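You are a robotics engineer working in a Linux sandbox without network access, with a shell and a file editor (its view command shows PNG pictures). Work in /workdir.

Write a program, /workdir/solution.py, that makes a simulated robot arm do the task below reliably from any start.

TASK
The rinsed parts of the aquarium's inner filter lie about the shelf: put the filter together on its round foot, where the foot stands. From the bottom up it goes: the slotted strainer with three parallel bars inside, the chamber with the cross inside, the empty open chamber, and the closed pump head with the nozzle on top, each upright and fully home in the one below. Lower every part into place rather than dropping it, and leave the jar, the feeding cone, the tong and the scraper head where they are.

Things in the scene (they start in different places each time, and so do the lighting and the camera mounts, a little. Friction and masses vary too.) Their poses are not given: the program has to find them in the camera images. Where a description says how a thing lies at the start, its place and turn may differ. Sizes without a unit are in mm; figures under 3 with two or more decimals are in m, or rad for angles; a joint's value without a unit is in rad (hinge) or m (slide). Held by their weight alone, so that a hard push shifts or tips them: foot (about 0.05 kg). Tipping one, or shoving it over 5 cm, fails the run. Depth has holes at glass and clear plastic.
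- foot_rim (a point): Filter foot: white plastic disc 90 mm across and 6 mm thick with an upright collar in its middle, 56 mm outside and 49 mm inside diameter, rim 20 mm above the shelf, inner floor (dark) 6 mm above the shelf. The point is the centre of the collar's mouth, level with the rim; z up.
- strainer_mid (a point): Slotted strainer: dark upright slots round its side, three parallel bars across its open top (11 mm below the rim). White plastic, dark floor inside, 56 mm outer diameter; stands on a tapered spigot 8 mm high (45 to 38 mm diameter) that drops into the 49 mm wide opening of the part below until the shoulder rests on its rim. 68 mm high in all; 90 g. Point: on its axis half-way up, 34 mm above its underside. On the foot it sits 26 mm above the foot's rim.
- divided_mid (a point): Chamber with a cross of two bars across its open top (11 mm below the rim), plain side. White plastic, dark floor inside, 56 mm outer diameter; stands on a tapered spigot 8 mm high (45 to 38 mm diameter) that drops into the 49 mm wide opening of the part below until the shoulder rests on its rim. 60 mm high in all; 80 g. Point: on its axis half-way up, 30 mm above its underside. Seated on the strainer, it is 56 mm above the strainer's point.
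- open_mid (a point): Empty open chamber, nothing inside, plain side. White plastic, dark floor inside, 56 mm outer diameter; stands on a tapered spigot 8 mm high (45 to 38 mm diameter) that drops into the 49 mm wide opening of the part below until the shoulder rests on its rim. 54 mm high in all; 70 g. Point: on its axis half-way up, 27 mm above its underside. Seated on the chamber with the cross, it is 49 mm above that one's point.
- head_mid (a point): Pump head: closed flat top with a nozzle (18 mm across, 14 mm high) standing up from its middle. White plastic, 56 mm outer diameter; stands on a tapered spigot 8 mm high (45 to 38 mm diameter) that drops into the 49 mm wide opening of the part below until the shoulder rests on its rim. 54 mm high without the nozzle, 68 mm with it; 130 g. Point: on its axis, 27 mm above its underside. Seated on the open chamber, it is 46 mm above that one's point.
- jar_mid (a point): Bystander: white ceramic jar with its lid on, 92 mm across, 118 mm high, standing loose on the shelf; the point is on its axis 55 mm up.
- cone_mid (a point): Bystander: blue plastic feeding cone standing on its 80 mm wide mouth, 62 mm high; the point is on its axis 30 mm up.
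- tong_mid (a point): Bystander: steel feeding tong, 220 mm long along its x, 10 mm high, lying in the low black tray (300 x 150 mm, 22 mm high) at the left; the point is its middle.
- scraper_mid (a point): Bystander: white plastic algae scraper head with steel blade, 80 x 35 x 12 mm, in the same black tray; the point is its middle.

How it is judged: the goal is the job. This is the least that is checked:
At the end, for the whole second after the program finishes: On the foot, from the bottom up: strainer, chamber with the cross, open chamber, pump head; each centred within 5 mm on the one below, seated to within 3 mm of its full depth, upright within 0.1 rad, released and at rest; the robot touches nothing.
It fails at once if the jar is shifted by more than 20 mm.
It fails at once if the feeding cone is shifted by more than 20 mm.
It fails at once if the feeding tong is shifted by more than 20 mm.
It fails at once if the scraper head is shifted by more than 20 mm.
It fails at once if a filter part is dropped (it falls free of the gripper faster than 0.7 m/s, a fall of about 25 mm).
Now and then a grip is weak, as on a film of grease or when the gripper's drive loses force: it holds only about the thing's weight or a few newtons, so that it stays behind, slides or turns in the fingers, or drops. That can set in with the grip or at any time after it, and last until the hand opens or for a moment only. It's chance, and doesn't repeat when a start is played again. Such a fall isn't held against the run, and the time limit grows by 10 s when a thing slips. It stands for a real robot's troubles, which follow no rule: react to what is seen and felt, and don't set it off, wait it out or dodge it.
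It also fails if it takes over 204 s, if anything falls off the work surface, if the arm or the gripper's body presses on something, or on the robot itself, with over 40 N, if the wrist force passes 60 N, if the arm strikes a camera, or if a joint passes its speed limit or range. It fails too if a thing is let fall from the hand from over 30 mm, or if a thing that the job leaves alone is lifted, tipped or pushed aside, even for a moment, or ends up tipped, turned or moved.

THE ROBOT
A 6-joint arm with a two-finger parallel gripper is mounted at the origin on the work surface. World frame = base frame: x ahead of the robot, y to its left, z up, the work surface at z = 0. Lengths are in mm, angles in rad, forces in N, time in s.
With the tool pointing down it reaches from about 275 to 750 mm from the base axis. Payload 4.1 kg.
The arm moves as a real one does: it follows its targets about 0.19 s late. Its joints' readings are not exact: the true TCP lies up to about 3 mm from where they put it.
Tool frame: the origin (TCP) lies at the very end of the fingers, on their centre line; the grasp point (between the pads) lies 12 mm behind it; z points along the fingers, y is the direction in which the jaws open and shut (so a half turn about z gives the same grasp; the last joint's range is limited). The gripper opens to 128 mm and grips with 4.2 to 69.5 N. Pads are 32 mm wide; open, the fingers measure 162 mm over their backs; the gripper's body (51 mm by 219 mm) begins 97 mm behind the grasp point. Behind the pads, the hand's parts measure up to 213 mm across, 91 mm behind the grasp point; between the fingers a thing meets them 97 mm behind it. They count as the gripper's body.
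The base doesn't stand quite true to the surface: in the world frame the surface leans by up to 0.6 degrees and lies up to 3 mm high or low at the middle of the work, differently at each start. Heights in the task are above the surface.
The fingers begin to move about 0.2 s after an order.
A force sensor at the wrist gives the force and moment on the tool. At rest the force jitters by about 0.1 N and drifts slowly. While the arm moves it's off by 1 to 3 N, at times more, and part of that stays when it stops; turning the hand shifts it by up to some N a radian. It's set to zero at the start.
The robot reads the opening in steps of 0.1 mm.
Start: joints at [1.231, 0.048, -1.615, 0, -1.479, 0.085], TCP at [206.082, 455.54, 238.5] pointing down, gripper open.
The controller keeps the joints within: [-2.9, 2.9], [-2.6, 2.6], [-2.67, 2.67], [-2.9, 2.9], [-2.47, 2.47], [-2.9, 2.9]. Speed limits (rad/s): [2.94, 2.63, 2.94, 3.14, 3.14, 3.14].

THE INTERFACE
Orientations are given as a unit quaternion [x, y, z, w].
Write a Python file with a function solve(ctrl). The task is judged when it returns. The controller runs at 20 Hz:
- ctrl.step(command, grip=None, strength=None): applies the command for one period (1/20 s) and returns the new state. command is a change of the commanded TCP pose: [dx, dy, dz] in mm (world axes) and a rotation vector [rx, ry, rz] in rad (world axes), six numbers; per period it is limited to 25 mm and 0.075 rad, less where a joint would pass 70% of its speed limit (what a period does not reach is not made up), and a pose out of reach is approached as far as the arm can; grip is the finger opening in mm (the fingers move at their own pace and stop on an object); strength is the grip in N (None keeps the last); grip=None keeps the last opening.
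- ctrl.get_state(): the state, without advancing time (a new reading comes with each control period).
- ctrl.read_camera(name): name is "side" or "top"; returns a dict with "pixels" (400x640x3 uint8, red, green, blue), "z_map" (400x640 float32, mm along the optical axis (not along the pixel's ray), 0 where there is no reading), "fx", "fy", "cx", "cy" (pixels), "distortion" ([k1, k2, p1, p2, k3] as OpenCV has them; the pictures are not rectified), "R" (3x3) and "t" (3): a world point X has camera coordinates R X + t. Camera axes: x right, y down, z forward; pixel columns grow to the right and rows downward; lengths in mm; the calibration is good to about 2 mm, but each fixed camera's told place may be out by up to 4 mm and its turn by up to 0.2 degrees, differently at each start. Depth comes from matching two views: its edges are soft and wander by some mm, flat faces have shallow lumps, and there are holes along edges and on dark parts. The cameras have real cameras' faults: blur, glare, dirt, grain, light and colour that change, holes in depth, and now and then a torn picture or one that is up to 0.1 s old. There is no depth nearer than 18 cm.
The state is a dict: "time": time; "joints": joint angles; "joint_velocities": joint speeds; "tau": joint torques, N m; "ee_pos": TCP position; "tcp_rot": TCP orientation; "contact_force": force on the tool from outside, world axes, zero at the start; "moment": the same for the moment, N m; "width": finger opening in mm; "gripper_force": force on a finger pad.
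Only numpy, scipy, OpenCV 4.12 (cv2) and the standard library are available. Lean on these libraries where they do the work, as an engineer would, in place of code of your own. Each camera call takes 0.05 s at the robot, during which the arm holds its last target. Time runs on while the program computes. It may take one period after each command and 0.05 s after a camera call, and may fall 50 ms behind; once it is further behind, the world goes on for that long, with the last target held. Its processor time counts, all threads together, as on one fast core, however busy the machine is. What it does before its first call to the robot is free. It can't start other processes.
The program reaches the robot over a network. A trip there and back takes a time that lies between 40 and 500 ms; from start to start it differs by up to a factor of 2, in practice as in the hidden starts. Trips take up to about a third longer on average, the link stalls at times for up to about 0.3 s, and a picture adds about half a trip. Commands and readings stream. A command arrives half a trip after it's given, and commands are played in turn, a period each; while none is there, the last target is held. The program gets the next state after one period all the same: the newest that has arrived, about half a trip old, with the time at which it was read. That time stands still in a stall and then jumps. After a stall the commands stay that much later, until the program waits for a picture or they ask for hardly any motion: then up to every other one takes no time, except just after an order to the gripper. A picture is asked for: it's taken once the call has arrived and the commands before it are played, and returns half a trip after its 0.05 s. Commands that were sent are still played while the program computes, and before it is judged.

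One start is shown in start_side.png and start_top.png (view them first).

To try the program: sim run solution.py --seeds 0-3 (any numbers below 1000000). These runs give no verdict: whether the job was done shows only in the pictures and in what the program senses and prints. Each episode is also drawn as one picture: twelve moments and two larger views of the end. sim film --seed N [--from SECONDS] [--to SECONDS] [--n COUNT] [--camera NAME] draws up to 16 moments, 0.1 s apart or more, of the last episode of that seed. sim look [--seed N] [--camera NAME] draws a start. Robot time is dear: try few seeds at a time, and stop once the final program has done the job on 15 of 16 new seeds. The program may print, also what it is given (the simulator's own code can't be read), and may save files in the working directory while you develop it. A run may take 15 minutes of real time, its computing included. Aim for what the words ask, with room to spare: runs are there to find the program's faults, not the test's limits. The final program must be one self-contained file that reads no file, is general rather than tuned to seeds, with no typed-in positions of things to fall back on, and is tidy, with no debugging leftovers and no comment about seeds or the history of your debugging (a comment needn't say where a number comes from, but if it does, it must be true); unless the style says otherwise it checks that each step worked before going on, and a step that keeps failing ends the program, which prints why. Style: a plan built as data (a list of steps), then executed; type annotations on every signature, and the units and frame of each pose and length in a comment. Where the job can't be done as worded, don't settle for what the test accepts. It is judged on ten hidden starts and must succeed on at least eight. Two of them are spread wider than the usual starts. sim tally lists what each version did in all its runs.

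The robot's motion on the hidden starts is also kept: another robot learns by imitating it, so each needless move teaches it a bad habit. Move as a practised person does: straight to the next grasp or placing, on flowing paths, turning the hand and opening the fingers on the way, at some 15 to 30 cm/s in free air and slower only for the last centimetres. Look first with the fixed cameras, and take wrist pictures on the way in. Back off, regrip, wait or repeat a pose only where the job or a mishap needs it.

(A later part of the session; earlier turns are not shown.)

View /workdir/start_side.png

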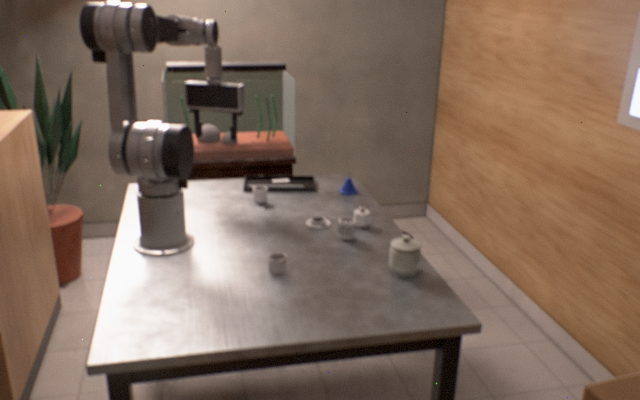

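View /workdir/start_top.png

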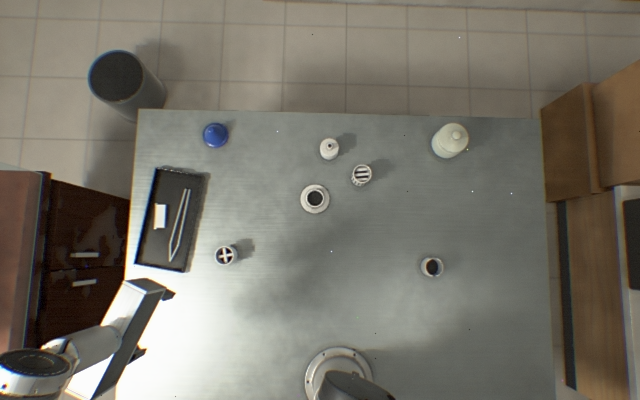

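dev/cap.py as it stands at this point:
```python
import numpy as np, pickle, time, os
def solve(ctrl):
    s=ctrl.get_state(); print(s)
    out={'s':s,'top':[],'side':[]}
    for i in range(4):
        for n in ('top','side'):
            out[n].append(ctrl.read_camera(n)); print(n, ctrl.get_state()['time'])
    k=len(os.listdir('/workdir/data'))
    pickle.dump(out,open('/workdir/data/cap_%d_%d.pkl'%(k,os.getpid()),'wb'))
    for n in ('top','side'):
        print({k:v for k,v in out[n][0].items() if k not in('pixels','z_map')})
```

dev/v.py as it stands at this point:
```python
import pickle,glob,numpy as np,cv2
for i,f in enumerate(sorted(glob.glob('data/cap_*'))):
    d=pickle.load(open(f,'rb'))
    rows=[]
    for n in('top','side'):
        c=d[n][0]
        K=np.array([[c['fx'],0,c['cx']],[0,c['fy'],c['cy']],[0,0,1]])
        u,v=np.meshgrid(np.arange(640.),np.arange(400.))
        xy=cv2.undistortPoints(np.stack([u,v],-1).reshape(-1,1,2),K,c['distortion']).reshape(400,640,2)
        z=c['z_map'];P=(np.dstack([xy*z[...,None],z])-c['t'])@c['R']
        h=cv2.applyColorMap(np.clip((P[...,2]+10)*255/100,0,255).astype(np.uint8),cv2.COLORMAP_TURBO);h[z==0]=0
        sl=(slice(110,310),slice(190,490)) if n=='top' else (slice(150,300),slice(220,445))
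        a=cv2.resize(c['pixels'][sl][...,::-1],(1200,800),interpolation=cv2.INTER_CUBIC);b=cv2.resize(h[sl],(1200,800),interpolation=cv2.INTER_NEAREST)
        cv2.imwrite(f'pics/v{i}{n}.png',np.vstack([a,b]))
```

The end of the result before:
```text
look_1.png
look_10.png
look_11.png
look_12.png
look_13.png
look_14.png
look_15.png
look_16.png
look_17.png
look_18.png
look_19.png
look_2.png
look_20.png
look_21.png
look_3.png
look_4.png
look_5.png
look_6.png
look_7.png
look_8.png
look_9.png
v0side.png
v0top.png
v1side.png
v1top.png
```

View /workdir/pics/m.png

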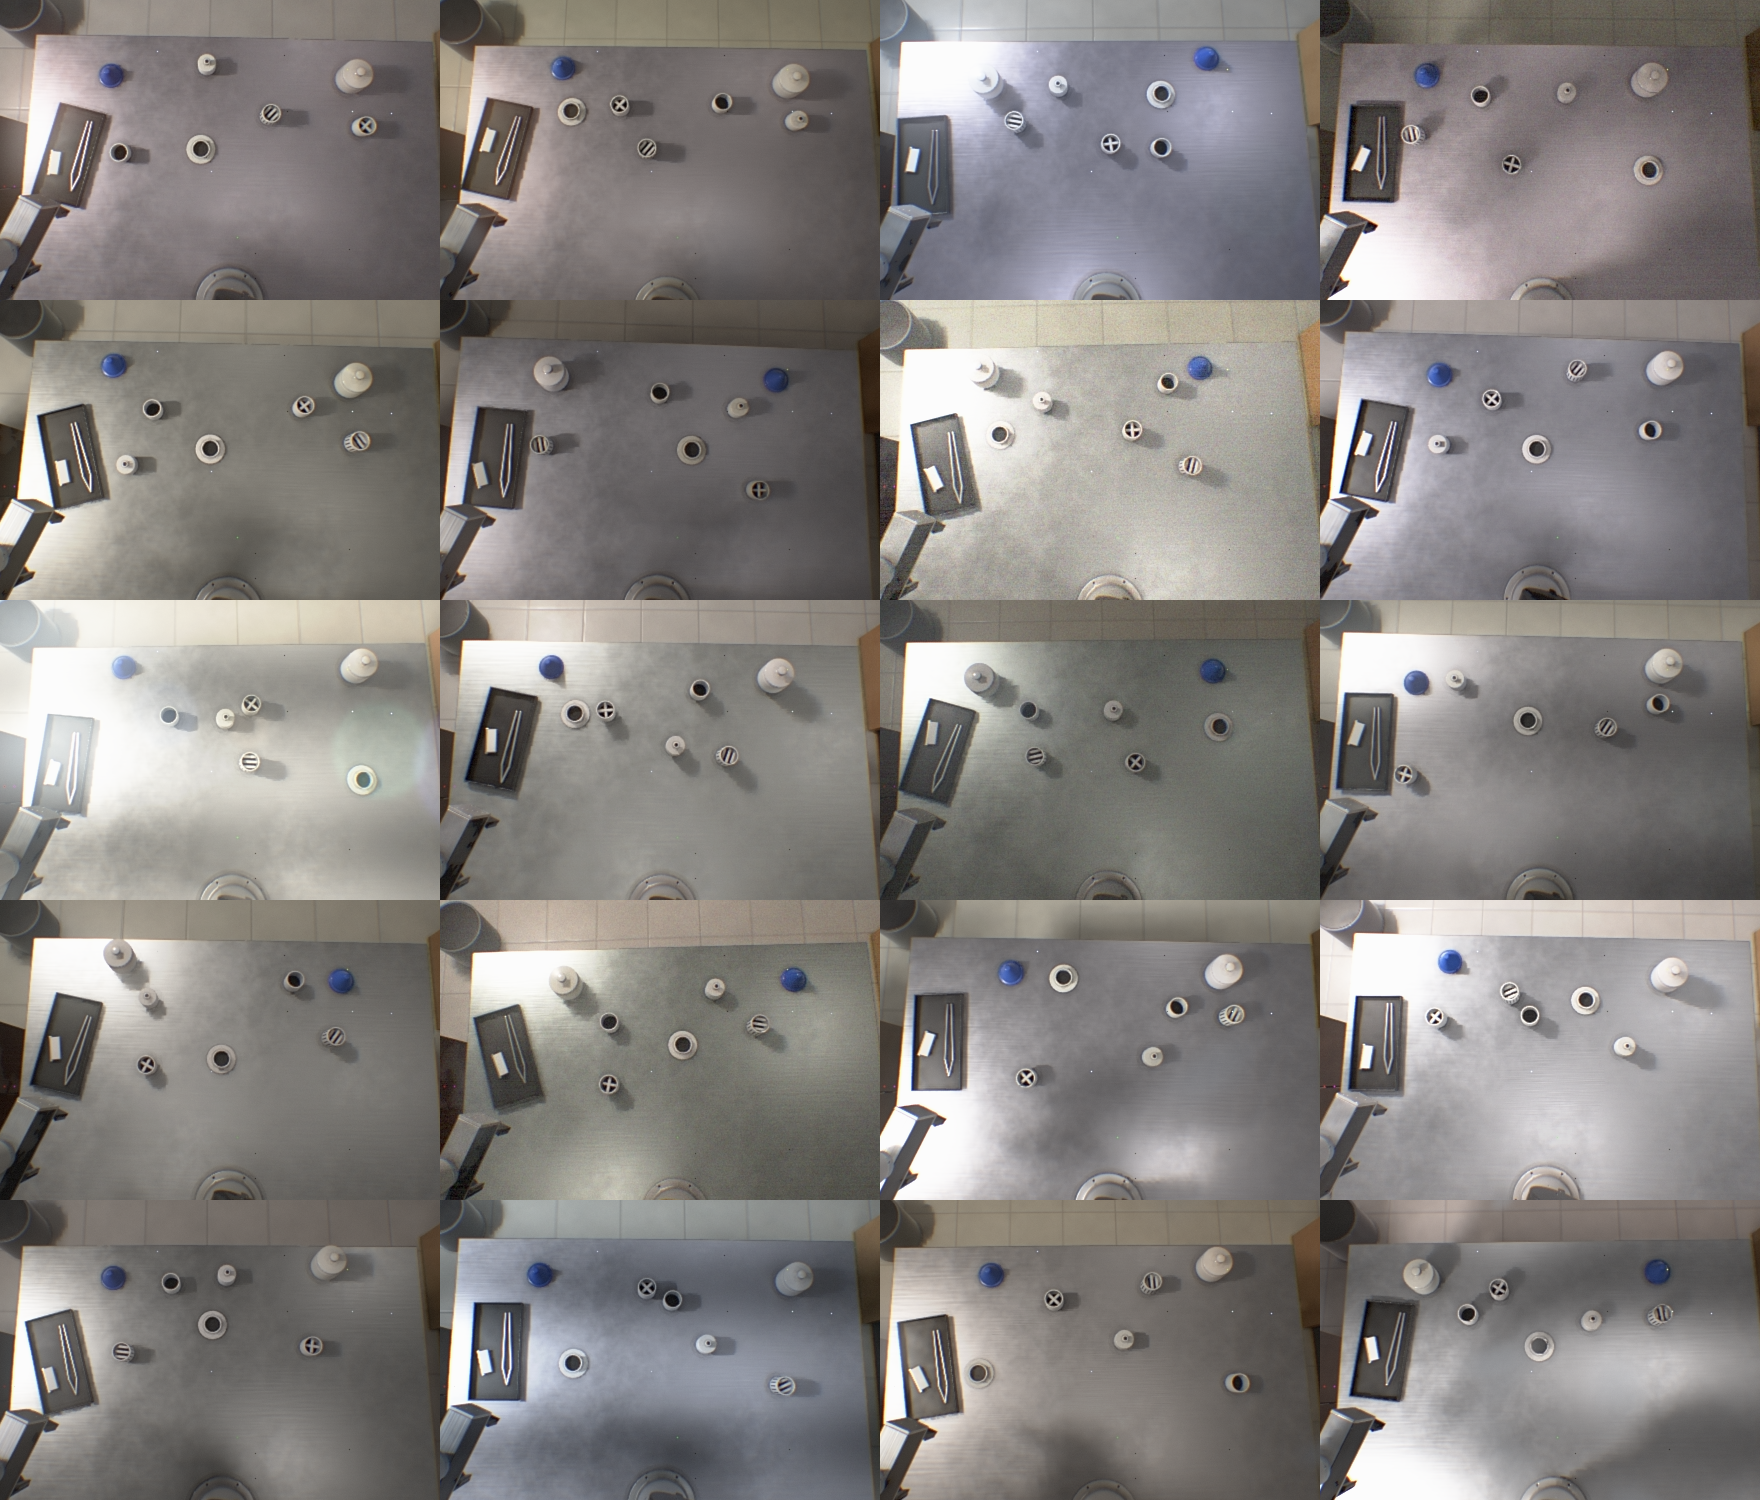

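```bash
cd /workdir; mv data/cap_0_* data/c00.pkl; mv data/cap_1_* data/c01.pkl; cat > dev/cap.py <<'E'
import pickle
def solve(ctrl):
    out={'s':ctrl.get_state(),'top':[ctrl.read_camera('top') for i in range(3)]}
    pickle.dump(out,open('/workdir/data/new.pkl','wb'))
E
for s in 5 6 8 9 11 12 13 14 15 20; do sim run dev/cap.py --seeds $s | head -1; mv data/new.pkl data/c$(printf %02d $s).pkl; done
cat > dev/v.py <<'E'
import pickle,glob,numpy as np,cv2
ims=[]
for i,f in enumerate(sorted(glob.glob('data/c*.pkl'))):
    d=pickle.load(open(f,'rb'))
    c=d['top'][0]
    K=np.array([[c['fx'],0,c['cx']],[0,c['fy'],c['cy']],[0,0,1]])
    u,v=np.meshgrid(np.arange(640.),np.arange(400.))
    xy=cv2.undistortPoints(np.stack([u,v],-1).reshape(-1,1,2),K,c['distortion']).reshape(400,640,2)
    z=c['z_map'];P=(np.dstack([xy*z[...,None],z])-c['t'])@c['R']
    m=(z>0)&(abs(P[...,2])<15)&(P[...,0]>200)&(P[...,0]<700)&(abs(P[...,1])<350)
    p=P[m];co=np.linalg.lstsq(np.c_[p[:,0]-480,p[:,1],np.ones(len(p))],p[:,2],rcond=None)[0]
    z2=d['top'][1]['z_map']
    print(f,np.round(-c['R'].T@c['t']),np.degrees(co[:2]).round(2),co[2].round(1),np.std((z-z2)[m&(z2>0)]).round(2),np.mean((z-z2)[m&(z2>0)]).round(2))
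    h=cv2.applyColorMap(np.clip((P[...,2]+10)*255/100,0,255).astype(np.uint8),cv2.COLORMAP_TURBO);h[z==0]=0
    ims.append(h[100:400,60:560])
cv2.imwrite('pics/m.png',np.vstack([np.hstack(ims[i*3:i*3+3]) for i in range(4)]))
E
python3 dev/v.py
```

View /workdir/pics/m.png

```text
seed 5: ran (3.17 s)
seed 6: ran (2.73 s)
seed 8: ran (2.38 s)
seed 9: ran (2.83 s)
seed 11: ran (2.86 s)
seed 12: ran (2.79 s)
seed 13: ran (2.88 s)
seed 14: ran (2.95 s)
seed 15: ran (2.32 s)
seed 20: ran (2.43 s)
data/c00.pkl [ 355.   44. 1195.] [-0.01  0.4 ] 2.9 4.06 -0.11
data/c01.pkl [ 349.   61. 1216.] [-0.47  0.17] -3.5 4.26 -0.05
data/c05.pkl [ 348.   62. 1205.] [0.08 0.51] -2.8 4.17 -0.12
data/c06.pkl [ 385.   44. 1210.] [-0.35 -0.08] 8.3 4.02 0.34
data/c08.pkl [ 375.   71. 1209.] [-0.15 -0.02] 2.7 4.13 0.11
data/c09.pkl [ 356.   63. 1219.] [-0.26 -0.21] -4.8 4.17 -0.06
data/c11.pkl [ 342.   57. 1221.] [ 0.11 -0.23] 0.7 4.24 0.08
data/c12.pkl [ 351.   73. 1208.] [ 0.47 -0.1 ] 2.5 4.02 -0.02
data/c13.pkl [ 380.   54. 1221.] [-0.09  0.15] -2.8 4.26 -0.12
data/c14.pkl [ 364.   63. 1210.] [ 0.23 -0.28] 0.4 4.11 -0.07
data/c15.pkl [ 342.   56. 1215.] [0.07 0.46] -6.0 4.2 -0.04
data/c20.pkl [ 363.   85. 1218.] [ 0.21 -0.5 ] 6.0 4.05 0.18
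```

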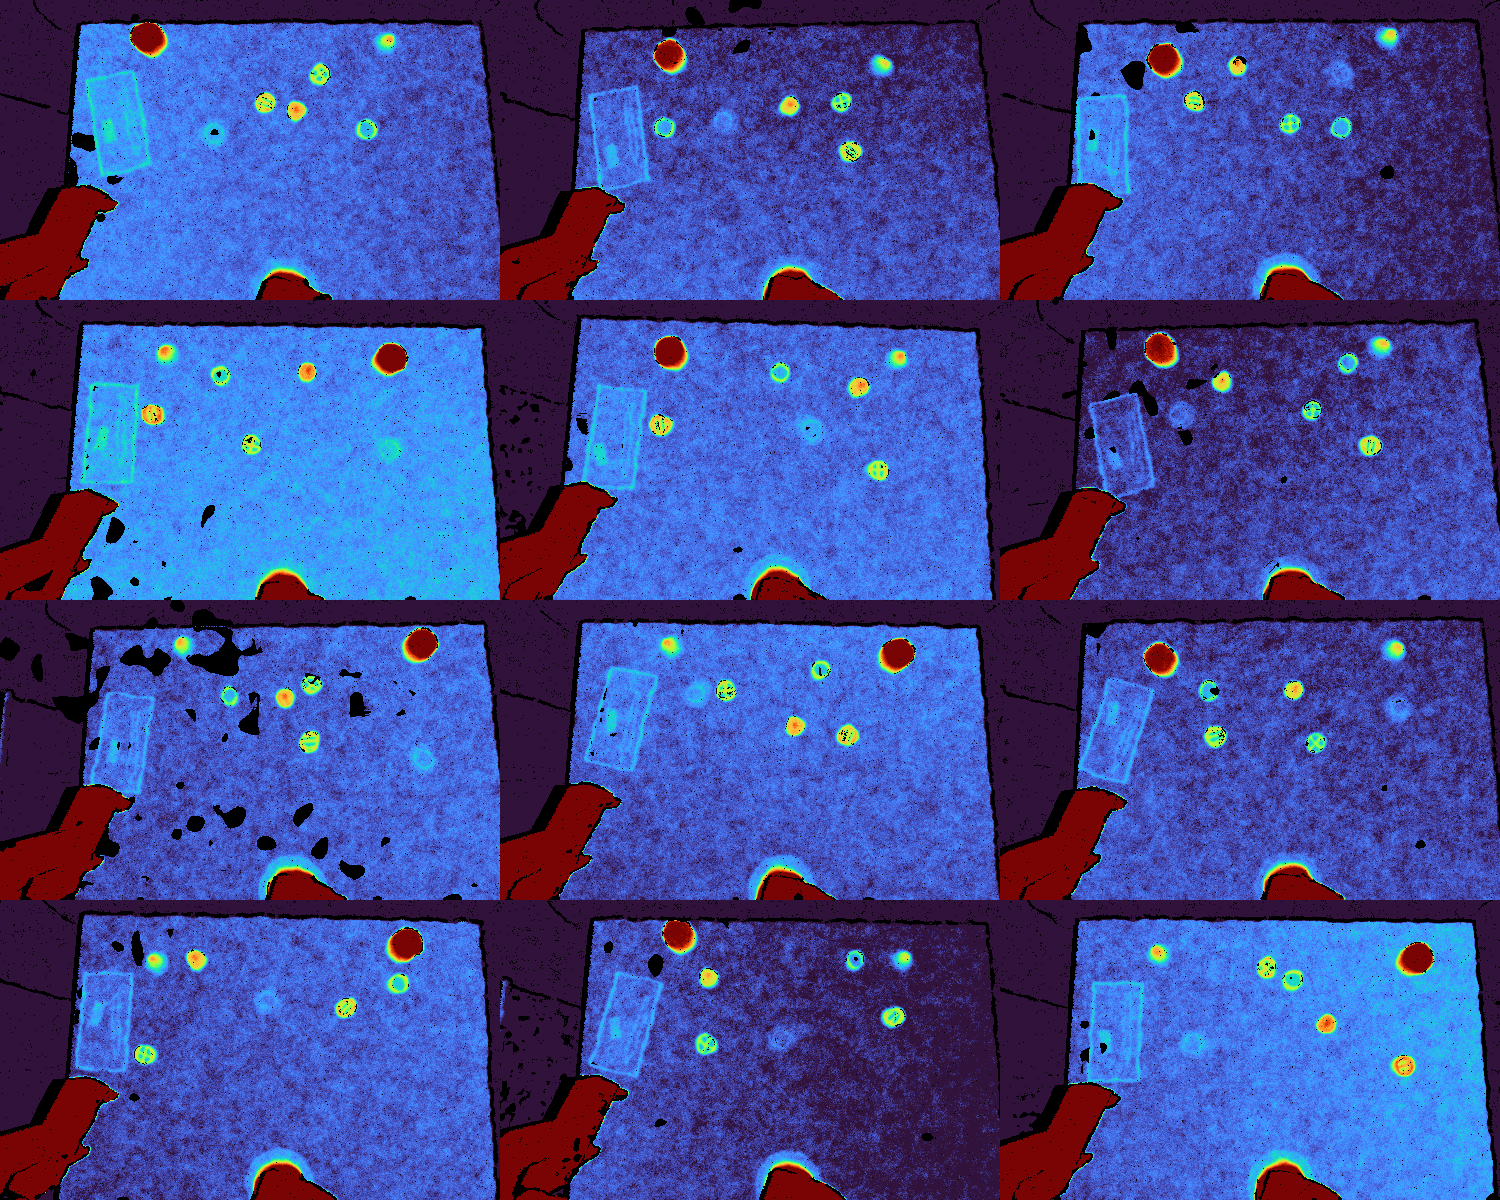

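```bash
cd /workdir; cat > dev/a_head.py <<'E'
"""Put the aquarium filter together on its foot.

Units: mm, rad, N, s.  Positions are in the world (= robot base) frame unless a comment says
otherwise; a "height" is measured from the shelf's surface.
"""
from __future__ import annotations

from dataclasses import dataclass, field, replace
from typing import Any, Callable

import cv2
import numpy as np
from scipy import ndimage
from scipy.optimize import least_squares, linear_sum_assignment
from scipy.spatial.transform import Rotation
from scipy.special import ndtr

Array = np.ndarray
cv2.setNumThreads(1)

# ---------------------------------------------------------------- the things (mm)
RADIUS = 28.0        # outside of every part and of the foot's collar
BORE = 24.5          # radius of the openings
SPIGOT = 8.0         # height of the spigot under the shoulder
BAR_DEPTH = 11.0     # bars below the rim
NOZZLE = 14.0        # nozzle above the head's top
FOOT_RADIUS = 45.0
FOOT_PLATE = 6.0     # height of the foot's disc
HEIGHT = {"foot": 20.0, "strainer": 68.0, "cross chamber": 60.0, "open chamber": 54.0,
          "pump head": 54.0}  # underside to rim
PARTS = ("strainer", "cross chamber", "open chamber", "pump head")  # from the bottom up


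class Failure(Exception):
    """The job cannot go on; the message says why."""


def unit(angle: float) -> Array:
    """Unit vector in the xy plane at an angle (rad) from x."""
    return np.array([np.cos(angle), np.sin(angle)])

E
cat > dev/b_see.py <<'E'

# ---------------------------------------------------------------- seeing
GRID = 3.0                                 # mm per cell of the maps of the shelf
GRID_X = np.arange(120.0, 840.0, GRID)     # world x of the maps' rows, mm
GRID_Y = np.arange(-620.0, 620.0, GRID)    # world y of the maps' columns, mm
CELLS = np.stack(np.meshgrid(GRID_X, GRID_Y, indexing="ij"), -1)
BLUR = 2.2                                 # mm on the shelf, the top camera's blur
DEPTH_TRUST = 0.4    # share of the shelf's measured z that is believed; the rest is depth bias
G = dict(floor=14.0, cw=3.5, sw=3.0, sp=13.0, hole=5.0, blur=2.2)


def disc_mean(grid: Array, outer: float, inner: float = 0.0) -> Array:
    """Mean of a map over a ring (radii in mm) about each cell."""
    n = int(outer / GRID) + 1
    r = GRID * np.hypot(*np.mgrid[-n:n + 1, -n:n + 1])
    kernel = ((r >= inner) & (r <= outer)).astype(np.float32)
    return cv2.filter2D(grid.astype(np.float32), -1, kernel / kernel.sum())


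def peaks(score: Array, least: float, count: int) -> list[Array]:
    """World xy (mm) of a map's best peaks, at least one part's width apart."""
    score, found = score.copy(), []
    while len(found) < count and score.max() > least:
        xy = CELLS[np.unravel_index(score.argmax(), score.shape)]
        found.append(xy)
        score[np.linalg.norm(CELLS - xy, axis=-1) < 1.8 * RADIUS] = least
    return found


class View:
    """What the top camera shows of the shelf, from one or more pictures of a still scene."""

    def __init__(self, shots: list[dict[str, Any]], plane: Array | None = None) -> None:
        cam = shots[0]
        self.rot, self.eye = cam["R"], -cam["R"].T @ cam["t"]  # eye: the camera's place, mm
        self.lens = np.array([[cam["fx"], 0, cam["cx"]], [0, cam["fy"], cam["cy"]], [0, 0, 1]])
        self.distortion = np.asarray(cam["distortion"], float)
        stack = np.sort([s["pixels"] for s in shots], axis=0)
        self.colour = stack[len(shots) // 2].astype(np.float32)
        self.grey = np.ascontiguousarray(self.colour[..., 1])  # green has the least fringing
        depths = np.array([s["z_map"] for s in shots])
        depth = depths.sum(0) / np.maximum((depths > 0).sum(0), 1)
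        self.valid = depth > 0
        pixels = np.dstack(np.meshgrid(np.arange(depth.shape[1]), np.arange(depth.shape[0])))
        flat = cv2.undistortPoints(pixels.reshape(-1, 1, 2).astype(np.float32), self.lens,
                                   self.distortion).reshape(pixels.shape)
        rays = np.dstack([flat, np.ones(depth.shape)]) @ self.rot
        self.slope = rays[..., :2] / rays[..., 2:]      # each pixel's ray: xy per mm of z
        self.points = self.eye + rays * depth[..., None]
        self.plane = self.fit_shelf() if plane is None else plane  # z = plane . (x, y, 1)
        self.height = self.points[..., 2] - self.points[..., :2] @ self.plane[:2] - self.plane[2]

    def fit_shelf(self) -> Array:
        """The plane of the shelf as the depth shows it."""
        p = self.points[self.valid][::7]
        p = p[(p[:, 0] > 180) & (p[:, 0] < 720) & (abs(p[:, 1]) < 380) & (abs(p[:, 2]) < 30)]
        basis, keep = np.c_[p[:, :2], np.ones(len(p))], np.ones(len(p), bool)
        for tolerance in (10.0, 6.0, 5.0, 5.0):
            plane = np.linalg.lstsq(basis[keep], p[keep, 2], rcond=None)[0]
            keep = abs(basis @ plane - p[:, 2]) < tolerance
        return plane

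    def shelf_z(self, xy: Array) -> float:
        """World z (mm) of the shelf under a place."""
        middle = np.array([480.0, 0.0])  # mm, the middle of the arm's working area
        level = self.plane[:2] @ middle + self.plane[2]
        return float(DEPTH_TRUST * level + self.plane[:2] @ (xy - middle))

    def project(self, points: Array) -> Array:
        """Pixel (column, row) of world points (mm)."""
        cam = (points - self.eye) @ self.rot.T
        x, y = cam[..., 0] / cam[..., 2], cam[..., 1] / cam[..., 2]
        k1, k2, p1, p2, k3 = self.distortion
        r2 = x * x + y * y
        radial = 1 + r2 * (k1 + r2 * (k2 + r2 * k3))
        bent = np.stack([x * radial + 2 * p1 * x * y + p2 * (r2 + 2 * x * x),
                         y * radial + 2 * p2 * x * y + p1 * (r2 + 2 * y * y)], -1)
        return bent * np.diag(self.lens)[:2] + self.lens[:2, 2]

    def map_at(self, image: Array, height: float) -> Array:
        """An image as a map of the level at a height (mm) over the shelf."""
        uv = self.project(np.dstack([CELLS, np.full(CELLS.shape[:2], height)]))
        return cv2.remap(image.astype(np.float32), uv.astype(np.float32), None, cv2.INTER_LINEAR)

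    def relief(self) -> Array:
        """Map of the greatest height (mm) seen in each cell."""
        smooth = cv2.medianBlur(np.where(self.valid, self.height, 0).astype(np.float32), 3)
        seen = self.valid & (smooth > 6)
        cell = np.rint((self.points[seen, :2] - CELLS[0, 0]) / GRID).astype(int)
        inside = ((cell >= 0) & (cell < CELLS.shape[:2])).all(1)
        relief = np.zeros(CELLS.shape[:2], np.float32)
        np.maximum.at(relief, tuple(cell[inside].T), np.minimum(smooth, self.height)[seen][inside])
        return ndimage.grey_closing(relief, size=2)


@dataclass
class Sighting:
    xy: Array       # mm, the axis of a standing thing as the camera places it
    misfit: float   # share of the picture's contrast that the thing's model leaves unexplained


def shading(name: str, base: Array, slope: Array, turn: float) -> Array:
    """Soft-edged picture of a standing thing, one column for each free shade of a surface.

    base: where each pixel's ray meets the level of the thing's underside, from its axis (mm);
    slope: the rays' xy per mm of height; turn: direction of the bars (rad).
    """
    top = HEIGHT[name]
    BLUR = G['blur']

    def disc(height: float, radius: float) -> Array:
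        return ndtr((radius - np.hypot(*(base + height * slope).T)) / BLUR)

    def column(low: float, high: float, radius: float) -> Array:
        nearest = np.clip(-(base * slope).sum(1) / ((slope ** 2).sum(1) + 1e-9), low, high)
        return ndtr((radius - np.hypot(*(base + nearest[:, None] * slope).T)) / BLUR)

    def bar(angle: float, offset: float, half_width: float) -> Array:
        across = (base + (top - BAR_DEPTH) * slope) @ unit(angle + np.pi / 2) - offset
        return ndtr((half_width - across) / BLUR) - ndtr((-half_width - across) / BLUR)

    x, y = (base + top / 2 * slope).T / RADIUS
    mouth, face = disc(top, BORE), disc(top, RADIUS)
    body = column(FOOT_PLATE if name == "foot" else SPIGOT, top, RADIUS)
    outline = column(0, FOOT_PLATE, FOOT_RADIUS) if name == "foot" else body
    shelf, wall = 1 - outline, body - face
    shades = [shelf * s for s in (1, x, y, x * y, x * x - y * y)] + [wall, wall * x, wall * y]
    if name == "pump head":
        hole, nozzle = disc(top + NOZZLE, G['hole']), column(top, top + NOZZLE, 9.0)
        return np.stack(shades + [face - nozzle, face * x, face * y, nozzle - hole, hole], 1)
    floor = mouth * disc(FOOT_PLATE if name == "foot" else G['floor'], BORE)
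    bars = np.zeros(len(base))
    if name == "foot":
        plate = outline - body
        shades += [plate, plate * x, plate * y]
    elif name == "strainer":
        bars = sum(bar(turn, offset, G['sw']) for offset in (-G['sp'], 0.0, G['sp']))
    elif name == "cross chamber":
        bars = 1 - (1 - bar(turn, 0, G['cw'])) * (1 - bar(turn + np.pi / 2, 0, G['cw']))
    bars = bars * disc(top - BAR_DEPTH, BORE)
    inner = (mouth - floor) * (1 - bars)
    return np.stack(shades + [face - mouth, inner, inner * x, inner * y, floor * (1 - bars),
                              mouth * bars], 1)


def fit_standing(view: View, name: str, xy: Array, lift: float = 0.0, dbg=None) -> Sighting:
    """Fit a thing standing near xy (mm), its underside at the height lift (mm), to the picture."""
    z = view.shelf_z(xy) + lift
    u, v = np.rint(view.project(np.r_[xy, z + HEIGHT[name] / 2])).astype(int)
    window = np.s_[max(v - 26, 0):v + 27, max(u - 26, 0):u + 27]
    slope, grey = view.slope[window].reshape(-1, 2), view.grey[window].ravel()
    base = view.eye[:2] + slope * (z - view.eye[2])
    reach = (FOOT_RADIUS if name == "foot" else RADIUS) + 8
    near = np.hypot(*(base + 0.8 * HEIGHT[name] * slope - xy).T) < reach
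    base, slope, grey = base[near], slope[near], grey[near]
    if len(grey) < 100:
        return Sighting(xy, 1.0)

    def residual(pose: Array) -> Array:
        a = shading(name, base - pose[:2], slope, pose[2])
        return a @ np.linalg.solve(a.T @ a + 1e-3 * np.eye(a.shape[1]), a.T @ grey) - grey

    turns = {"strainer": np.arange(8) * np.pi / 8, "cross chamber": np.arange(4) * np.pi / 8}
    start = min((np.r_[xy, t] for t in turns.get(name, [0.0])),
                key=lambda pose: np.square(residual(pose)).sum())
    fit = least_squares(residual, start, x_scale=[1, 1, 0.05], method="lm", xtol=1e-4, ftol=1e-3,
                        max_nfev=40)
    if dbg is not None:
        im=np.zeros((2,len(near)));im[0,near]=grey;im[1,near]=grey+fit.fun;dbg.append(im.reshape(-1,53))
    if np.linalg.norm(fit.x[:2] - xy) > 15:
        return Sighting(xy, 1.0)
    return Sighting(fit.x[:2], float(fit.fun.std() / max(grey.std(), 10.0)))


def part_candidates(view: View, count: int) -> list[Array]:
    """World xy (mm) of things that are about as large as a part and not blue."""
    relief = view.relief()
    raised = (relief > 30) & (relief < 90)
    blue = view.colour[..., 2] - view.colour[..., 0] > 0.22 * view.colour[..., 2]
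    score = disc_mean(raised, RADIUS + 1, 15) - disc_mean(raised, RADIUS + 14, RADIUS + 5)
    score[disc_mean(relief > 95, RADIUS + 6) > 0.1] = 0
    score[disc_mean(view.map_at(blue, 30), RADIUS) > 0.6] = 0
    return peaks(score, 0.15, count)


def find_foot(view: View) -> Sighting:
    """The foot: a low thing with a dark middle in a bright ring."""
    grey = view.map_at(view.grey, 12)
    ring = disc_mean(grey, FOOT_RADIUS - 3, RADIUS - 2)
    spread = np.sqrt(np.maximum(disc_mean(grey ** 2, FOOT_RADIUS - 3, RADIUS - 2) - ring ** 2, 0))
    score = ring - disc_mean(grey, BORE - 6) - spread
    relief = view.relief()
    score[(disc_mean(relief > 32, RADIUS + 4) > 0.1) | (np.linalg.norm(CELLS, axis=-1) > 800)] = 0
    fits = [fit_standing(view, "foot", xy) for xy in peaks(score, 5.0, 2)]
    return min(fits, key=lambda s: s.misfit, default=Sighting(np.zeros(2), 1.0))
E
cat dev/a_head.py dev/b_see.py > dev/see.py
cat > dev/t1.py <<'E'
import pickle,glob,time,sys;sys.path.insert(0,'dev')
from see import *
import see
np.set_printoptions(precision=2,suppress=True,linewidth=200)
rows=[];allf=[]
for f in sorted(glob.glob('data/c*.pkl')):
    d=pickle.load(open(f,'rb'));t=time.process_time()
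    v=View(d['top'][:3]);t1=time.process_time()
    c=part_candidates(v,6);ft=find_foot(v);t2=time.process_time()
    F=[[fit_standing(v,n,xy) for xy in c] for n in PARTS]
    M=np.array([[s.misfit for s in r] for r in F]);_,j=linear_sum_assignment(np.log(M))
    print(f,len(c),np.array([t1-t,t2-t1,time.process_time()-t2]),ft);print(np.c_[M[:,j],[F[i][k].xy-c[k] for i,k in enumerate(j)],np.delete(M,j,1)])
    dbg=[]
    for n,xy in [('foot',ft.xy)]+[(PARTS[i],F[i][k].xy) for i,k in enumerate(j)]:
        fit_standing(v,n,xy,dbg=dbg);allf.append((v,n,xy))
    rows.append(np.hstack([x.reshape(2,53,53)[:,8:45,8:45].reshape(74,37) for x in dbg]))
cv2.imwrite('pics/m.png',cv2.resize(np.vstack([np.hstack(rows[i*3:i*3+3]) for i in range(4)]),None,fx=3,fy=3,interpolation=cv2.INTER_CUBIC))
for k,vals in dict(blur=[1.5,1.8,2.2,2.6,3],floor=[8,11,14,18,22],cw=[2.5,3,3.5,4,4.5],sw=[2,3,4],sp=[11,12,13,14,15],hole=[4,5,6]).items():
    r=[]
    for x in vals:
        see.G[k]=x;r.append(np.mean([fit_standing(*a).misfit for a in allf]))
    see.G[k]=vals[np.argmin(r)];print(k,vals,np.round(r,4).tolist())
E
OMP_NUM_THREADS=1 python3 dev/t1.py
```

View /workdir/pics/m.png

```text
data/c00.pkl 5 [0.15 0.49 0.58] Sighting(xy=array([463.12, 209.94]), misfit=0.2989228283372672)
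[[ 0.45  0.75  0.28  0.47  5.06 -3.01  0.78]
 [ 0.44  0.32  0.24  0.46  0.15  0.77  0.72]
 [ 0.41  0.76  0.18  0.48  1.67  1.22  0.79]
 [ 0.42  0.79  0.45  0.31 -0.84  2.76  0.83]]
data/c01.pkl 5 [0.3  0.47 0.72] Sighting(xy=array([498.52, 194.57]), misfit=0.288183184915689)
[[ 0.46  0.8   0.23  0.55 -2.85  8.31  0.59]
 [ 0.55  0.32  0.2   0.52 -1.47  1.89  0.73]
 [ 0.43  0.81  0.17  0.53 -0.23 -3.71  0.79]
 [ 0.48  0.87  0.51  0.36 -0.51  1.87  0.8 ]]
data/c05.pkl 6 [0.19 0.37 0.71] Sighting(xy=array([ 635.49, -184.18]), misfit=0.2528384769912165)
[[ 0.22  0.8   0.27  0.51 -2.7  -0.26  0.56  1.  ]
 [ 0.26  0.31  0.23  0.5  -0.43 -0.39  0.81  1.  ]
 [ 0.32  0.8   0.17  0.51 -1.77  2.8   0.83  0.6 ]
 [ 0.28  0.88  0.5   0.37 -2.55 -1.46  0.93  1.  ]]
data/c06.pkl 6 [0.15 0.4  0.61] Sighting(xy=array([ 417.71, -326.1 ]), misfit=0.26402032698932787)
[[ 0.61  0.81  0.27  0.61 -0.49  1.07  1.    1.  ]
 [ 0.8   0.28  0.21  0.57 -0.55  0.13  0.42  1.  ]
 [ 0.81  0.82  0.17  0.58  0.36 -0.28  1.    1.  ]
 [ 0.84  0.89  0.48  0.35 -0.16  0.82  0.49  0.45]]
data/c08.pkl 6 [0.19 0.5  0.73] Sighting(xy=array([473.08, -98.34]), misfit=0.25251022258107436)
[[ 0.44  0.77  0.25  0.53 -0.02  0.59  0.61  1.  ]
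 [ 0.44  0.31  0.22  0.52  1.29  3.42  0.73  1.  ]
 [ 0.41  0.7   0.16  0.53 -1.41 -1.46  0.81  1.  ]
 [ 0.45  0.72  0.48  0.31 -1.83  2.07  0.84  0.55]]
data/c09.pkl 6 [0.22 0.41 0.81] Sighting(xy=array([532.45, 327.79]), misfit=0.26694650780581636)
[[ 0.4   0.83  0.31  0.66 -8.25  8.56  0.61  1.  ]
 [ 0.41  0.33  0.2   0.64 -2.53  1.75  0.68  1.  ]
 [ 0.47  0.78  0.16  0.66 -1.35  1.63  0.82  1.  ]
 [ 0.47  0.81  0.45  0.51 -1.3  -2.58  0.81  1.  ]]
data/c11.pkl 6 [0.23 0.41 0.83] Sighting(xy=array([ 371.1 , -405.28]), misfit=0.24791438780776842)
[[ 0.6   0.78  0.19  1.   -2.69  4.24  0.62  1.  ]
 [ 0.79  0.29  0.17  0.31 -3.65 -0.37  0.59  1.  ]
 [ 0.82  0.78  0.17  1.   -3.03  3.31  0.62  1.  ]
 [ 0.81  0.85  0.47  0.2  -6.84 -7.6   0.39  0.4 ]]
data/c12.pkl 6 [0.21 0.37 0.6 ] Sighting(xy=array([580.11, 273.72]), misfit=0.2648354751887129)
[[ 0.41  0.77  0.25  0.55 -8.52  2.58  0.58  0.45]
 [ 0.44  0.28  0.2   0.53 -0.7   0.89  0.7   0.5 ]
 [ 1.    0.79  0.16  0.56  0.16  1.48  0.79  0.42]
 [ 0.5   0.81  0.45  0.35  2.11  0.69  0.79  0.49]]
data/c13.pkl 6 [0.17 0.37 0.57] Sighting(xy=array([ 532.09, -353.8 ]), misfit=0.2659016146212459)
[[ 0.15  0.8   0.41  0.6  -2.9  -1.5   0.58  1.  ]
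 [ 0.15  0.3   0.4   0.58  2.97  2.87  0.73  1.  ]
 [ 0.15  0.8   0.38  0.58  3.3   0.82  0.78  1.  ]
 [ 0.43  0.82  0.37  0.39 -2.11 -0.71  0.81  1.  ]]
data/c14.pkl 4 [0.46 0.44 0.5 ] Sighting(xy=array([538.55,  48.38]), misfit=0.29587244093496357)
[[ 0.75  0.79  0.33  0.67 -4.72 -0.38]
 [ 0.73  0.33  0.24  0.61  2.36 -1.86]
 [ 0.8   0.81  0.13  0.63 -4.12 -0.52]
 [ 0.82  0.85  0.45  0.47 -2.78 -3.86]]
data/c15.pkl 6 [0.27 0.61 0.84] Sighting(xy=array([427.9 ,  27.98]), misfit=0.26923585765361147)
[[ 0.42  0.81  0.29  0.49  7.62 -6.88  0.63  0.44]
 [ 1.    0.27  0.23  0.49 -3.33 -4.04  0.74  0.49]
 [ 1.    0.74  0.18  0.49 -4.39  3.79  0.84  0.48]
 [ 0.38  0.76  0.46  0.35 -0.91 -3.36  0.91  0.46]]
data/c20.pkl 6 [0.17 0.39 0.98] Sighting(xy=array([415.89, 264.29]), misfit=0.2688543373207732)
[[ 0.43  0.77  0.27  0.56  5.46 -0.47  0.57  1.  ]
 [ 0.42  0.28  0.22  0.55 -3.95  0.75  0.7   1.  ]
 [ 0.37  0.78  0.17  0.57 -4.11 -0.08  0.77  1.  ]
 [ 0.36  0.8   0.48  0.37  1.42 -0.86  0.78  0.48]]
blur [1.5, 1.8, 2.2, 2.6, 3] [0.3178, 0.3104, 0.3083, 0.3141, 0.3251]
floor [8, 11, 14, 18, 22] [0.3098, 0.3082, 0.3083, 0.3108, 0.3153]
cw [2.5, 3, 3.5, 4, 4.5] [0.3152, 0.3111, 0.3082, 0.3072, 0.3086]
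sw [2, 3, 4] [0.3058, 0.3072, 0.3088]
sp [11, 12, 13, 14, 15] [0.3115, 0.3104, 0.3058, 0.301, 0.3072]
hole [4, 5, 6] [0.2995, 0.301, 0.3036]
[ WARN:0@18.584] global loadsave.cpp:1063 imwrite_ Unsupported depth image for selected encoder is fallbacked to CV_8U.
```

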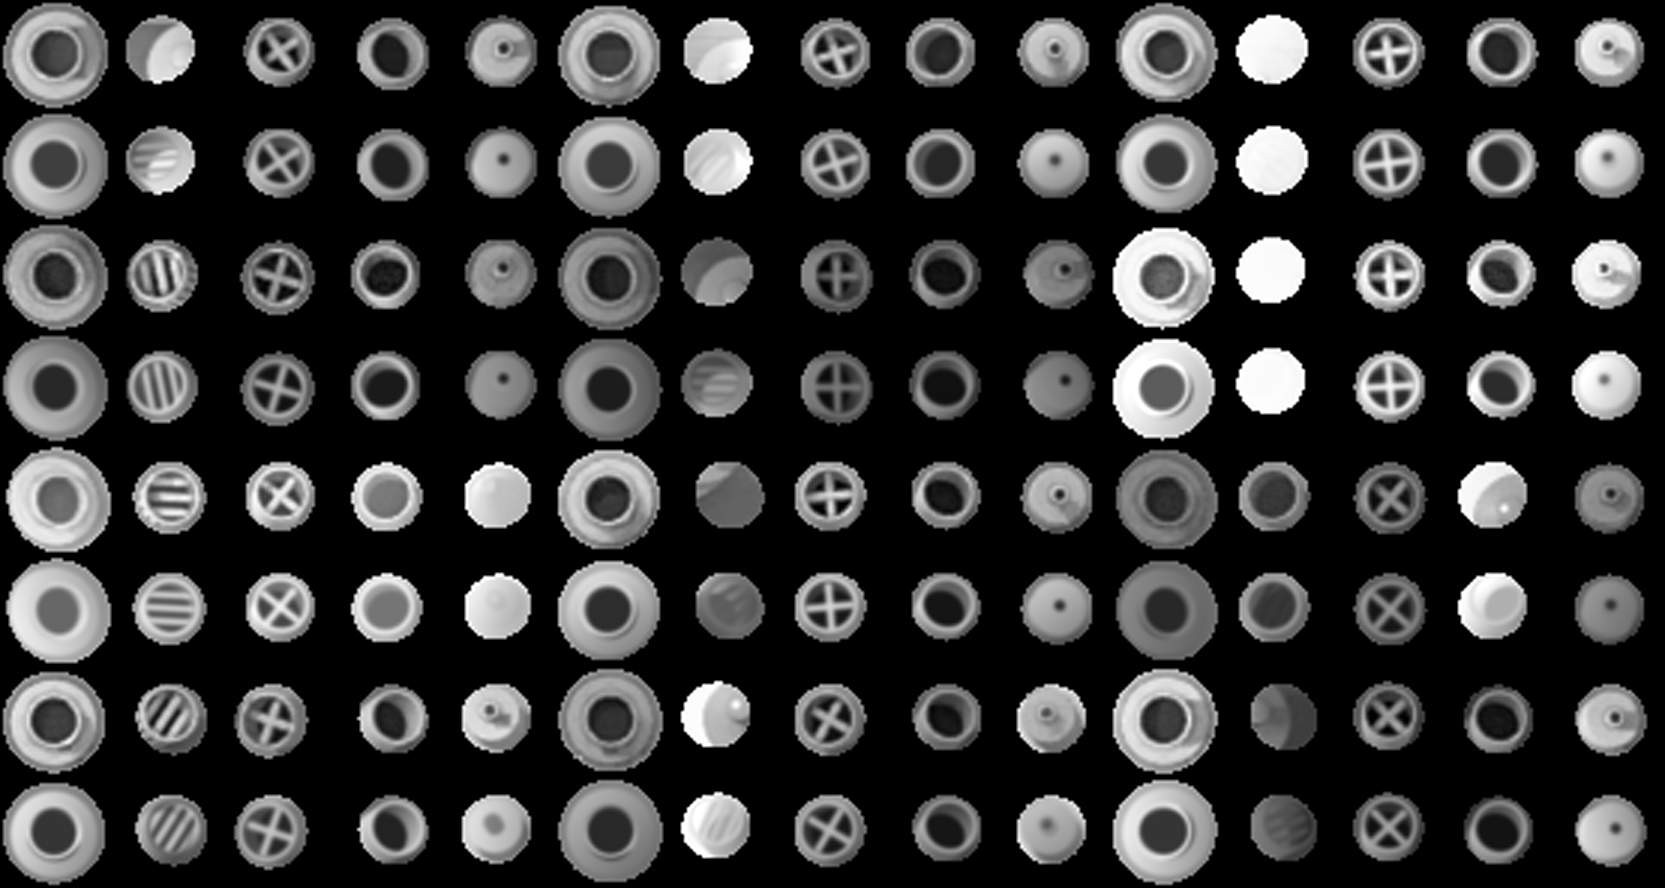

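```bash
cd /workdir; python3 - <<'E'
s=open('dev/b_see.py').read()
s=s.replace("    BLUR = G['blur']\n","""
    def edge(inside: Array) -> Array:
        return (1 + G['a']) * ndtr(inside / G['blur']) - G['a'] * ndtr(inside / G['b2'])
""")
s=s.replace("ndtr((radius - np.hypot(*(base + height * slope).T)) / BLUR)","edge(radius - np.hypot(*(base + height * slope).T))")
s=s.replace("ndtr((radius - np.hypot(*(base + nearest[:, None] * slope).T)) / BLUR)","edge(radius - np.hypot(*(base + nearest[:, None] * slope).T))")
s=s.replace("ndtr((half_width - across) / BLUR) - ndtr((-half_width - across) / BLUR)","edge(half_width - across) - edge(-half_width - across)")
s=s.replace("G = dict(floor=14.0, cw=3.5, sw=3.0, sp=13.0, hole=5.0, blur=2.2)","G = dict(floor=12.0, cw=4, sw=3.0, sp=14.0, hole=5.0, blur=2.2,a=0.5,b2=4,bd=11)")
s=s.replace("top - BAR_DEPTH","top - G['bd']")
s=s.replace("score[disc_mean(relief > 95, RADIUS + 6) > 0.1] = 0","score[disc_mean(relief > 88, RADIUS + 25) > 0.05] = 0")
open('dev/b_see.py','w').write(s)
s=open('dev/t1.py').read()
s=s.replace("dict(blur=[1.5,1.8,2.2,2.6,3],","dict(a=[0,.5,1,1.5,2.5],blur=[1.8,2.2,2.6,3],b2=[3,3.5,4,5,6],bd=[9,11,13,15],").replace("sp=[11,12,13,14,15]","sp=[13,13.5,14,14.5,15]")
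s=s.replace("print(f,len(c)","print(f,np.round(c).tolist()")
open('dev/t1.py','w').write(s)
E
cat dev/a_head.py dev/b_see.py > dev/see.py;OMP_NUM_THREADS=1 python3 dev/t1.py
```

View /workdir/pics/m.png

```text
data/c00.pkl [[552.0, 52.0], [525.0, -41.0], [636.0, -113.0], [468.0, -248.0]] [0.32 0.58 0.75] Sighting(xy=array([463.43, 210.31]), misfit=0.28760915816842025)
[[ 0.77  0.74  0.33  0.47 -2.84  2.23]
 [ 0.71  0.33  0.29  0.47  0.2   0.68]
 [ 0.79  0.75  0.16  0.48  1.74  0.97]
 [ 0.82  0.78  0.47  0.3  -0.92  2.79]]
data/c01.pkl [[396.0, -188.0], [537.0, -8.0], [549.0, -167.0], [480.0, 376.0]] [0.17 0.41 0.57] Sighting(xy=array([498.92, 194.8 ]), misfit=0.2820937589761075)
[[ 0.48  0.79  0.27  0.56 -0.89  3.62]
 [ 0.73  0.32  0.24  0.54 -1.46  1.81]
 [ 0.79  0.8   0.19  0.54 -0.21 -3.56]
 [ 0.8   0.86  0.53  0.35 -0.43  1.88]]
data/c05.pkl [[549.0, 271.0], [660.0, 139.0], [477.0, -17.0], [465.0, -173.0]] [0.17 0.41 0.43] Sighting(xy=array([ 635.65, -184.32]), misfit=0.23718473236193607)
[[ 0.4   0.79  0.32  0.51 -2.78 -4.12]
 [ 0.8   0.3   0.27  0.51 -0.37 -0.43]
 [ 0.83  0.8   0.18  0.51 -1.73  2.61]
 [ 0.9   0.87  0.52  0.36 -2.46 -1.35]]
data/c06.pkl [[651.0, -74.0], [513.0, 388.0], [429.0, 91.0], [636.0, 190.0]] [0.17 0.53 0.54] Sighting(xy=array([ 417.77, -326.14]), misfit=0.25247061976451207)
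[[ 0.5   0.79  0.3   0.64 -0.3   1.16]
 [ 0.79  0.27  0.24  0.58 -0.47  0.17]
 [ 0.8   0.81  0.17  0.59  0.56 -0.24]
 [ 0.84  0.88  0.5   0.35 -0.22  0.85]]
data/c08.pkl [[474.0, 358.0], [606.0, -239.0], [354.0, -296.0], [645.0, 7.0]] [0.25 0.72 0.84] Sighting(xy=array([473.05, -98.28]), misfit=0.23651154189992232)
[[ 0.5   0.75  0.32  0.56 -2.25 -2.92]
 [ 0.73  0.32  0.26  0.54  1.27  3.33]
 [ 0.81  0.69  0.16  0.53 -1.21 -1.54]
 [ 0.84  0.72  0.49  0.31 -1.88  2.17]]
data/c09.pkl [[630.0, 193.0], [420.0, -254.0], [534.0, -83.0], [681.0, -203.0]] [0.25 0.52 0.56] Sighting(xy=array([532.76, 328.15]), misfit=0.27121409252982726)
[[ 0.53  0.82  0.36  0.66 -1.94  3.2 ]
 [ 0.68  0.33  0.25  0.66 -2.47  1.69]
 [ 0.81  0.77  0.17  0.66 -1.21  1.36]
 [ 0.82  0.81  0.47  0.5  -1.16 -2.47]]
data/c11.pkl [[564.0, 16.0], [429.0, -59.0], [606.0, -65.0], [741.0, 343.0], [573.0, 184.0]] [0.25 0.57 1.53] Sighting(xy=array([ 371.17, -405.35]), misfit=0.23292492134199852)
[[ 0.47  0.84  0.21  0.41 -2.69  3.97  0.64]
 [ 0.79  0.3   0.18  0.41 -3.62 -0.45  0.61]
 [ 0.81  0.77  0.16  1.   -2.89  3.35  0.62]
 [ 0.81  0.84  0.49  0.2  -6.85 -7.69  0.39]]
data/c12.pkl [[450.0, -191.0], [477.0, -35.0], [585.0, 175.0], [654.0, -113.0]] [0.26 0.6  0.95] Sighting(xy=array([580.52, 274.09]), misfit=0.2610712440541419)
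[[ 0.5   0.75  0.3   0.56 -1.25  2.19]
 [ 0.7   0.28  0.25  0.54 -0.67  0.87]
 [ 0.78  0.78  0.17  0.56  0.32  1.29]
 [ 0.79  0.81  0.47  0.35  2.08  0.72]]
data/c13.pkl [[444.0, 217.0], [585.0, -20.0], [420.0, -86.0], [585.0, 238.0], [726.0, -362.0]] [0.23 0.57 0.9 ] Sighting(xy=array([ 532.09, -353.97]), misfit=0.25032223486353067)
[[ 0.44  0.78  0.16  0.62 -0.6  -2.13  0.49]
 [ 0.73  0.3   0.16  0.58  2.95  2.79  0.5 ]
 [ 0.78  0.79  0.13  0.59 -0.52  0.59  0.45]
 [ 0.8   0.82  0.46  0.38 -2.11 -0.63  0.46]]
data/c14.pkl [[519.0, -191.0], [657.0, 274.0], [363.0, 412.0], [600.0, -350.0]] [0.24 0.55 0.84] Sighting(xy=array([539.07,  48.42]), misfit=0.27637080450475304)
[[ 0.69  0.76  0.39  0.66 -4.52 -0.77]
 [ 0.73  0.33  0.3   0.63  2.34 -1.81]
 [ 0.8   0.81  0.12  0.64 -4.02 -0.86]
 [ 0.82  0.85  0.47  0.48 -2.32 -3.1 ]]
data/c15.pkl [[612.0, 259.0], [501.0, -314.0], [408.0, 256.0], [678.0, -200.0], [690.0, -374.0]] [0.24 0.53 0.84] Sighting(xy=array([428.41,  27.89]), misfit=0.2565150577521112)
[[ 0.48  0.8   0.34  0.52  3.18  2.92  0.54]
 [ 0.51  0.27  0.28  0.5  -3.3  -3.99  0.74]
 [ 0.49  0.74  0.2   0.49 -4.28  3.53  0.83]
 [ 0.47  0.85  0.48  0.35 -0.73 -3.19  0.92]]
data/c20.pkl [[471.0, -140.0], [345.0, -371.0], [648.0, 40.0], [612.0, -38.0]] [0.31 0.61 0.8 ] Sighting(xy=array([416.07, 265.01]), misfit=0.26764101090876724)
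[[ 0.49  0.83  0.28  0.59  0.84  4.5 ]
 [ 0.71  0.28  0.25  0.57 -3.88  0.71]
 [ 0.77  0.77  0.17  0.59 -3.88 -0.21]
 [ 0.78  0.8   0.49  0.36  1.44 -0.82]]
a [0, 0.5, 1, 1.5, 2.5] [0.314, 0.3149, 0.3249, 0.3388, 0.3684]
blur [1.8, 2.2, 2.6, 3] [0.3119, 0.314, 0.3242, 0.3391]
b2 [3, 3.5, 4, 5, 6] [0.3119, 0.3119, 0.3119, 0.3119, 0.3119]
bd [9, 11, 13, 15] [0.3155, 0.3119, 0.3104, 0.3111]
floor [8, 11, 14, 18, 22] [0.3113, 0.3103, 0.3112, 0.3153, 0.3214]
cw [2.5, 3, 3.5, 4, 4.5] [0.3249, 0.3184, 0.3131, 0.3103, 0.3109]
sw [2, 3, 4] [0.3146, 0.3103, 0.3093]
sp [13, 13.5, 14, 14.5, 15] [0.3303, 0.3192, 0.3093, 0.3019, 0.2982]
hole [4, 5, 6] [0.297, 0.2982, 0.3014]
[ WARN:0@21.200] global loadsave.cpp:1063 imwrite_ Unsupported depth image for selected encoder is fallbacked to CV_8U.
```

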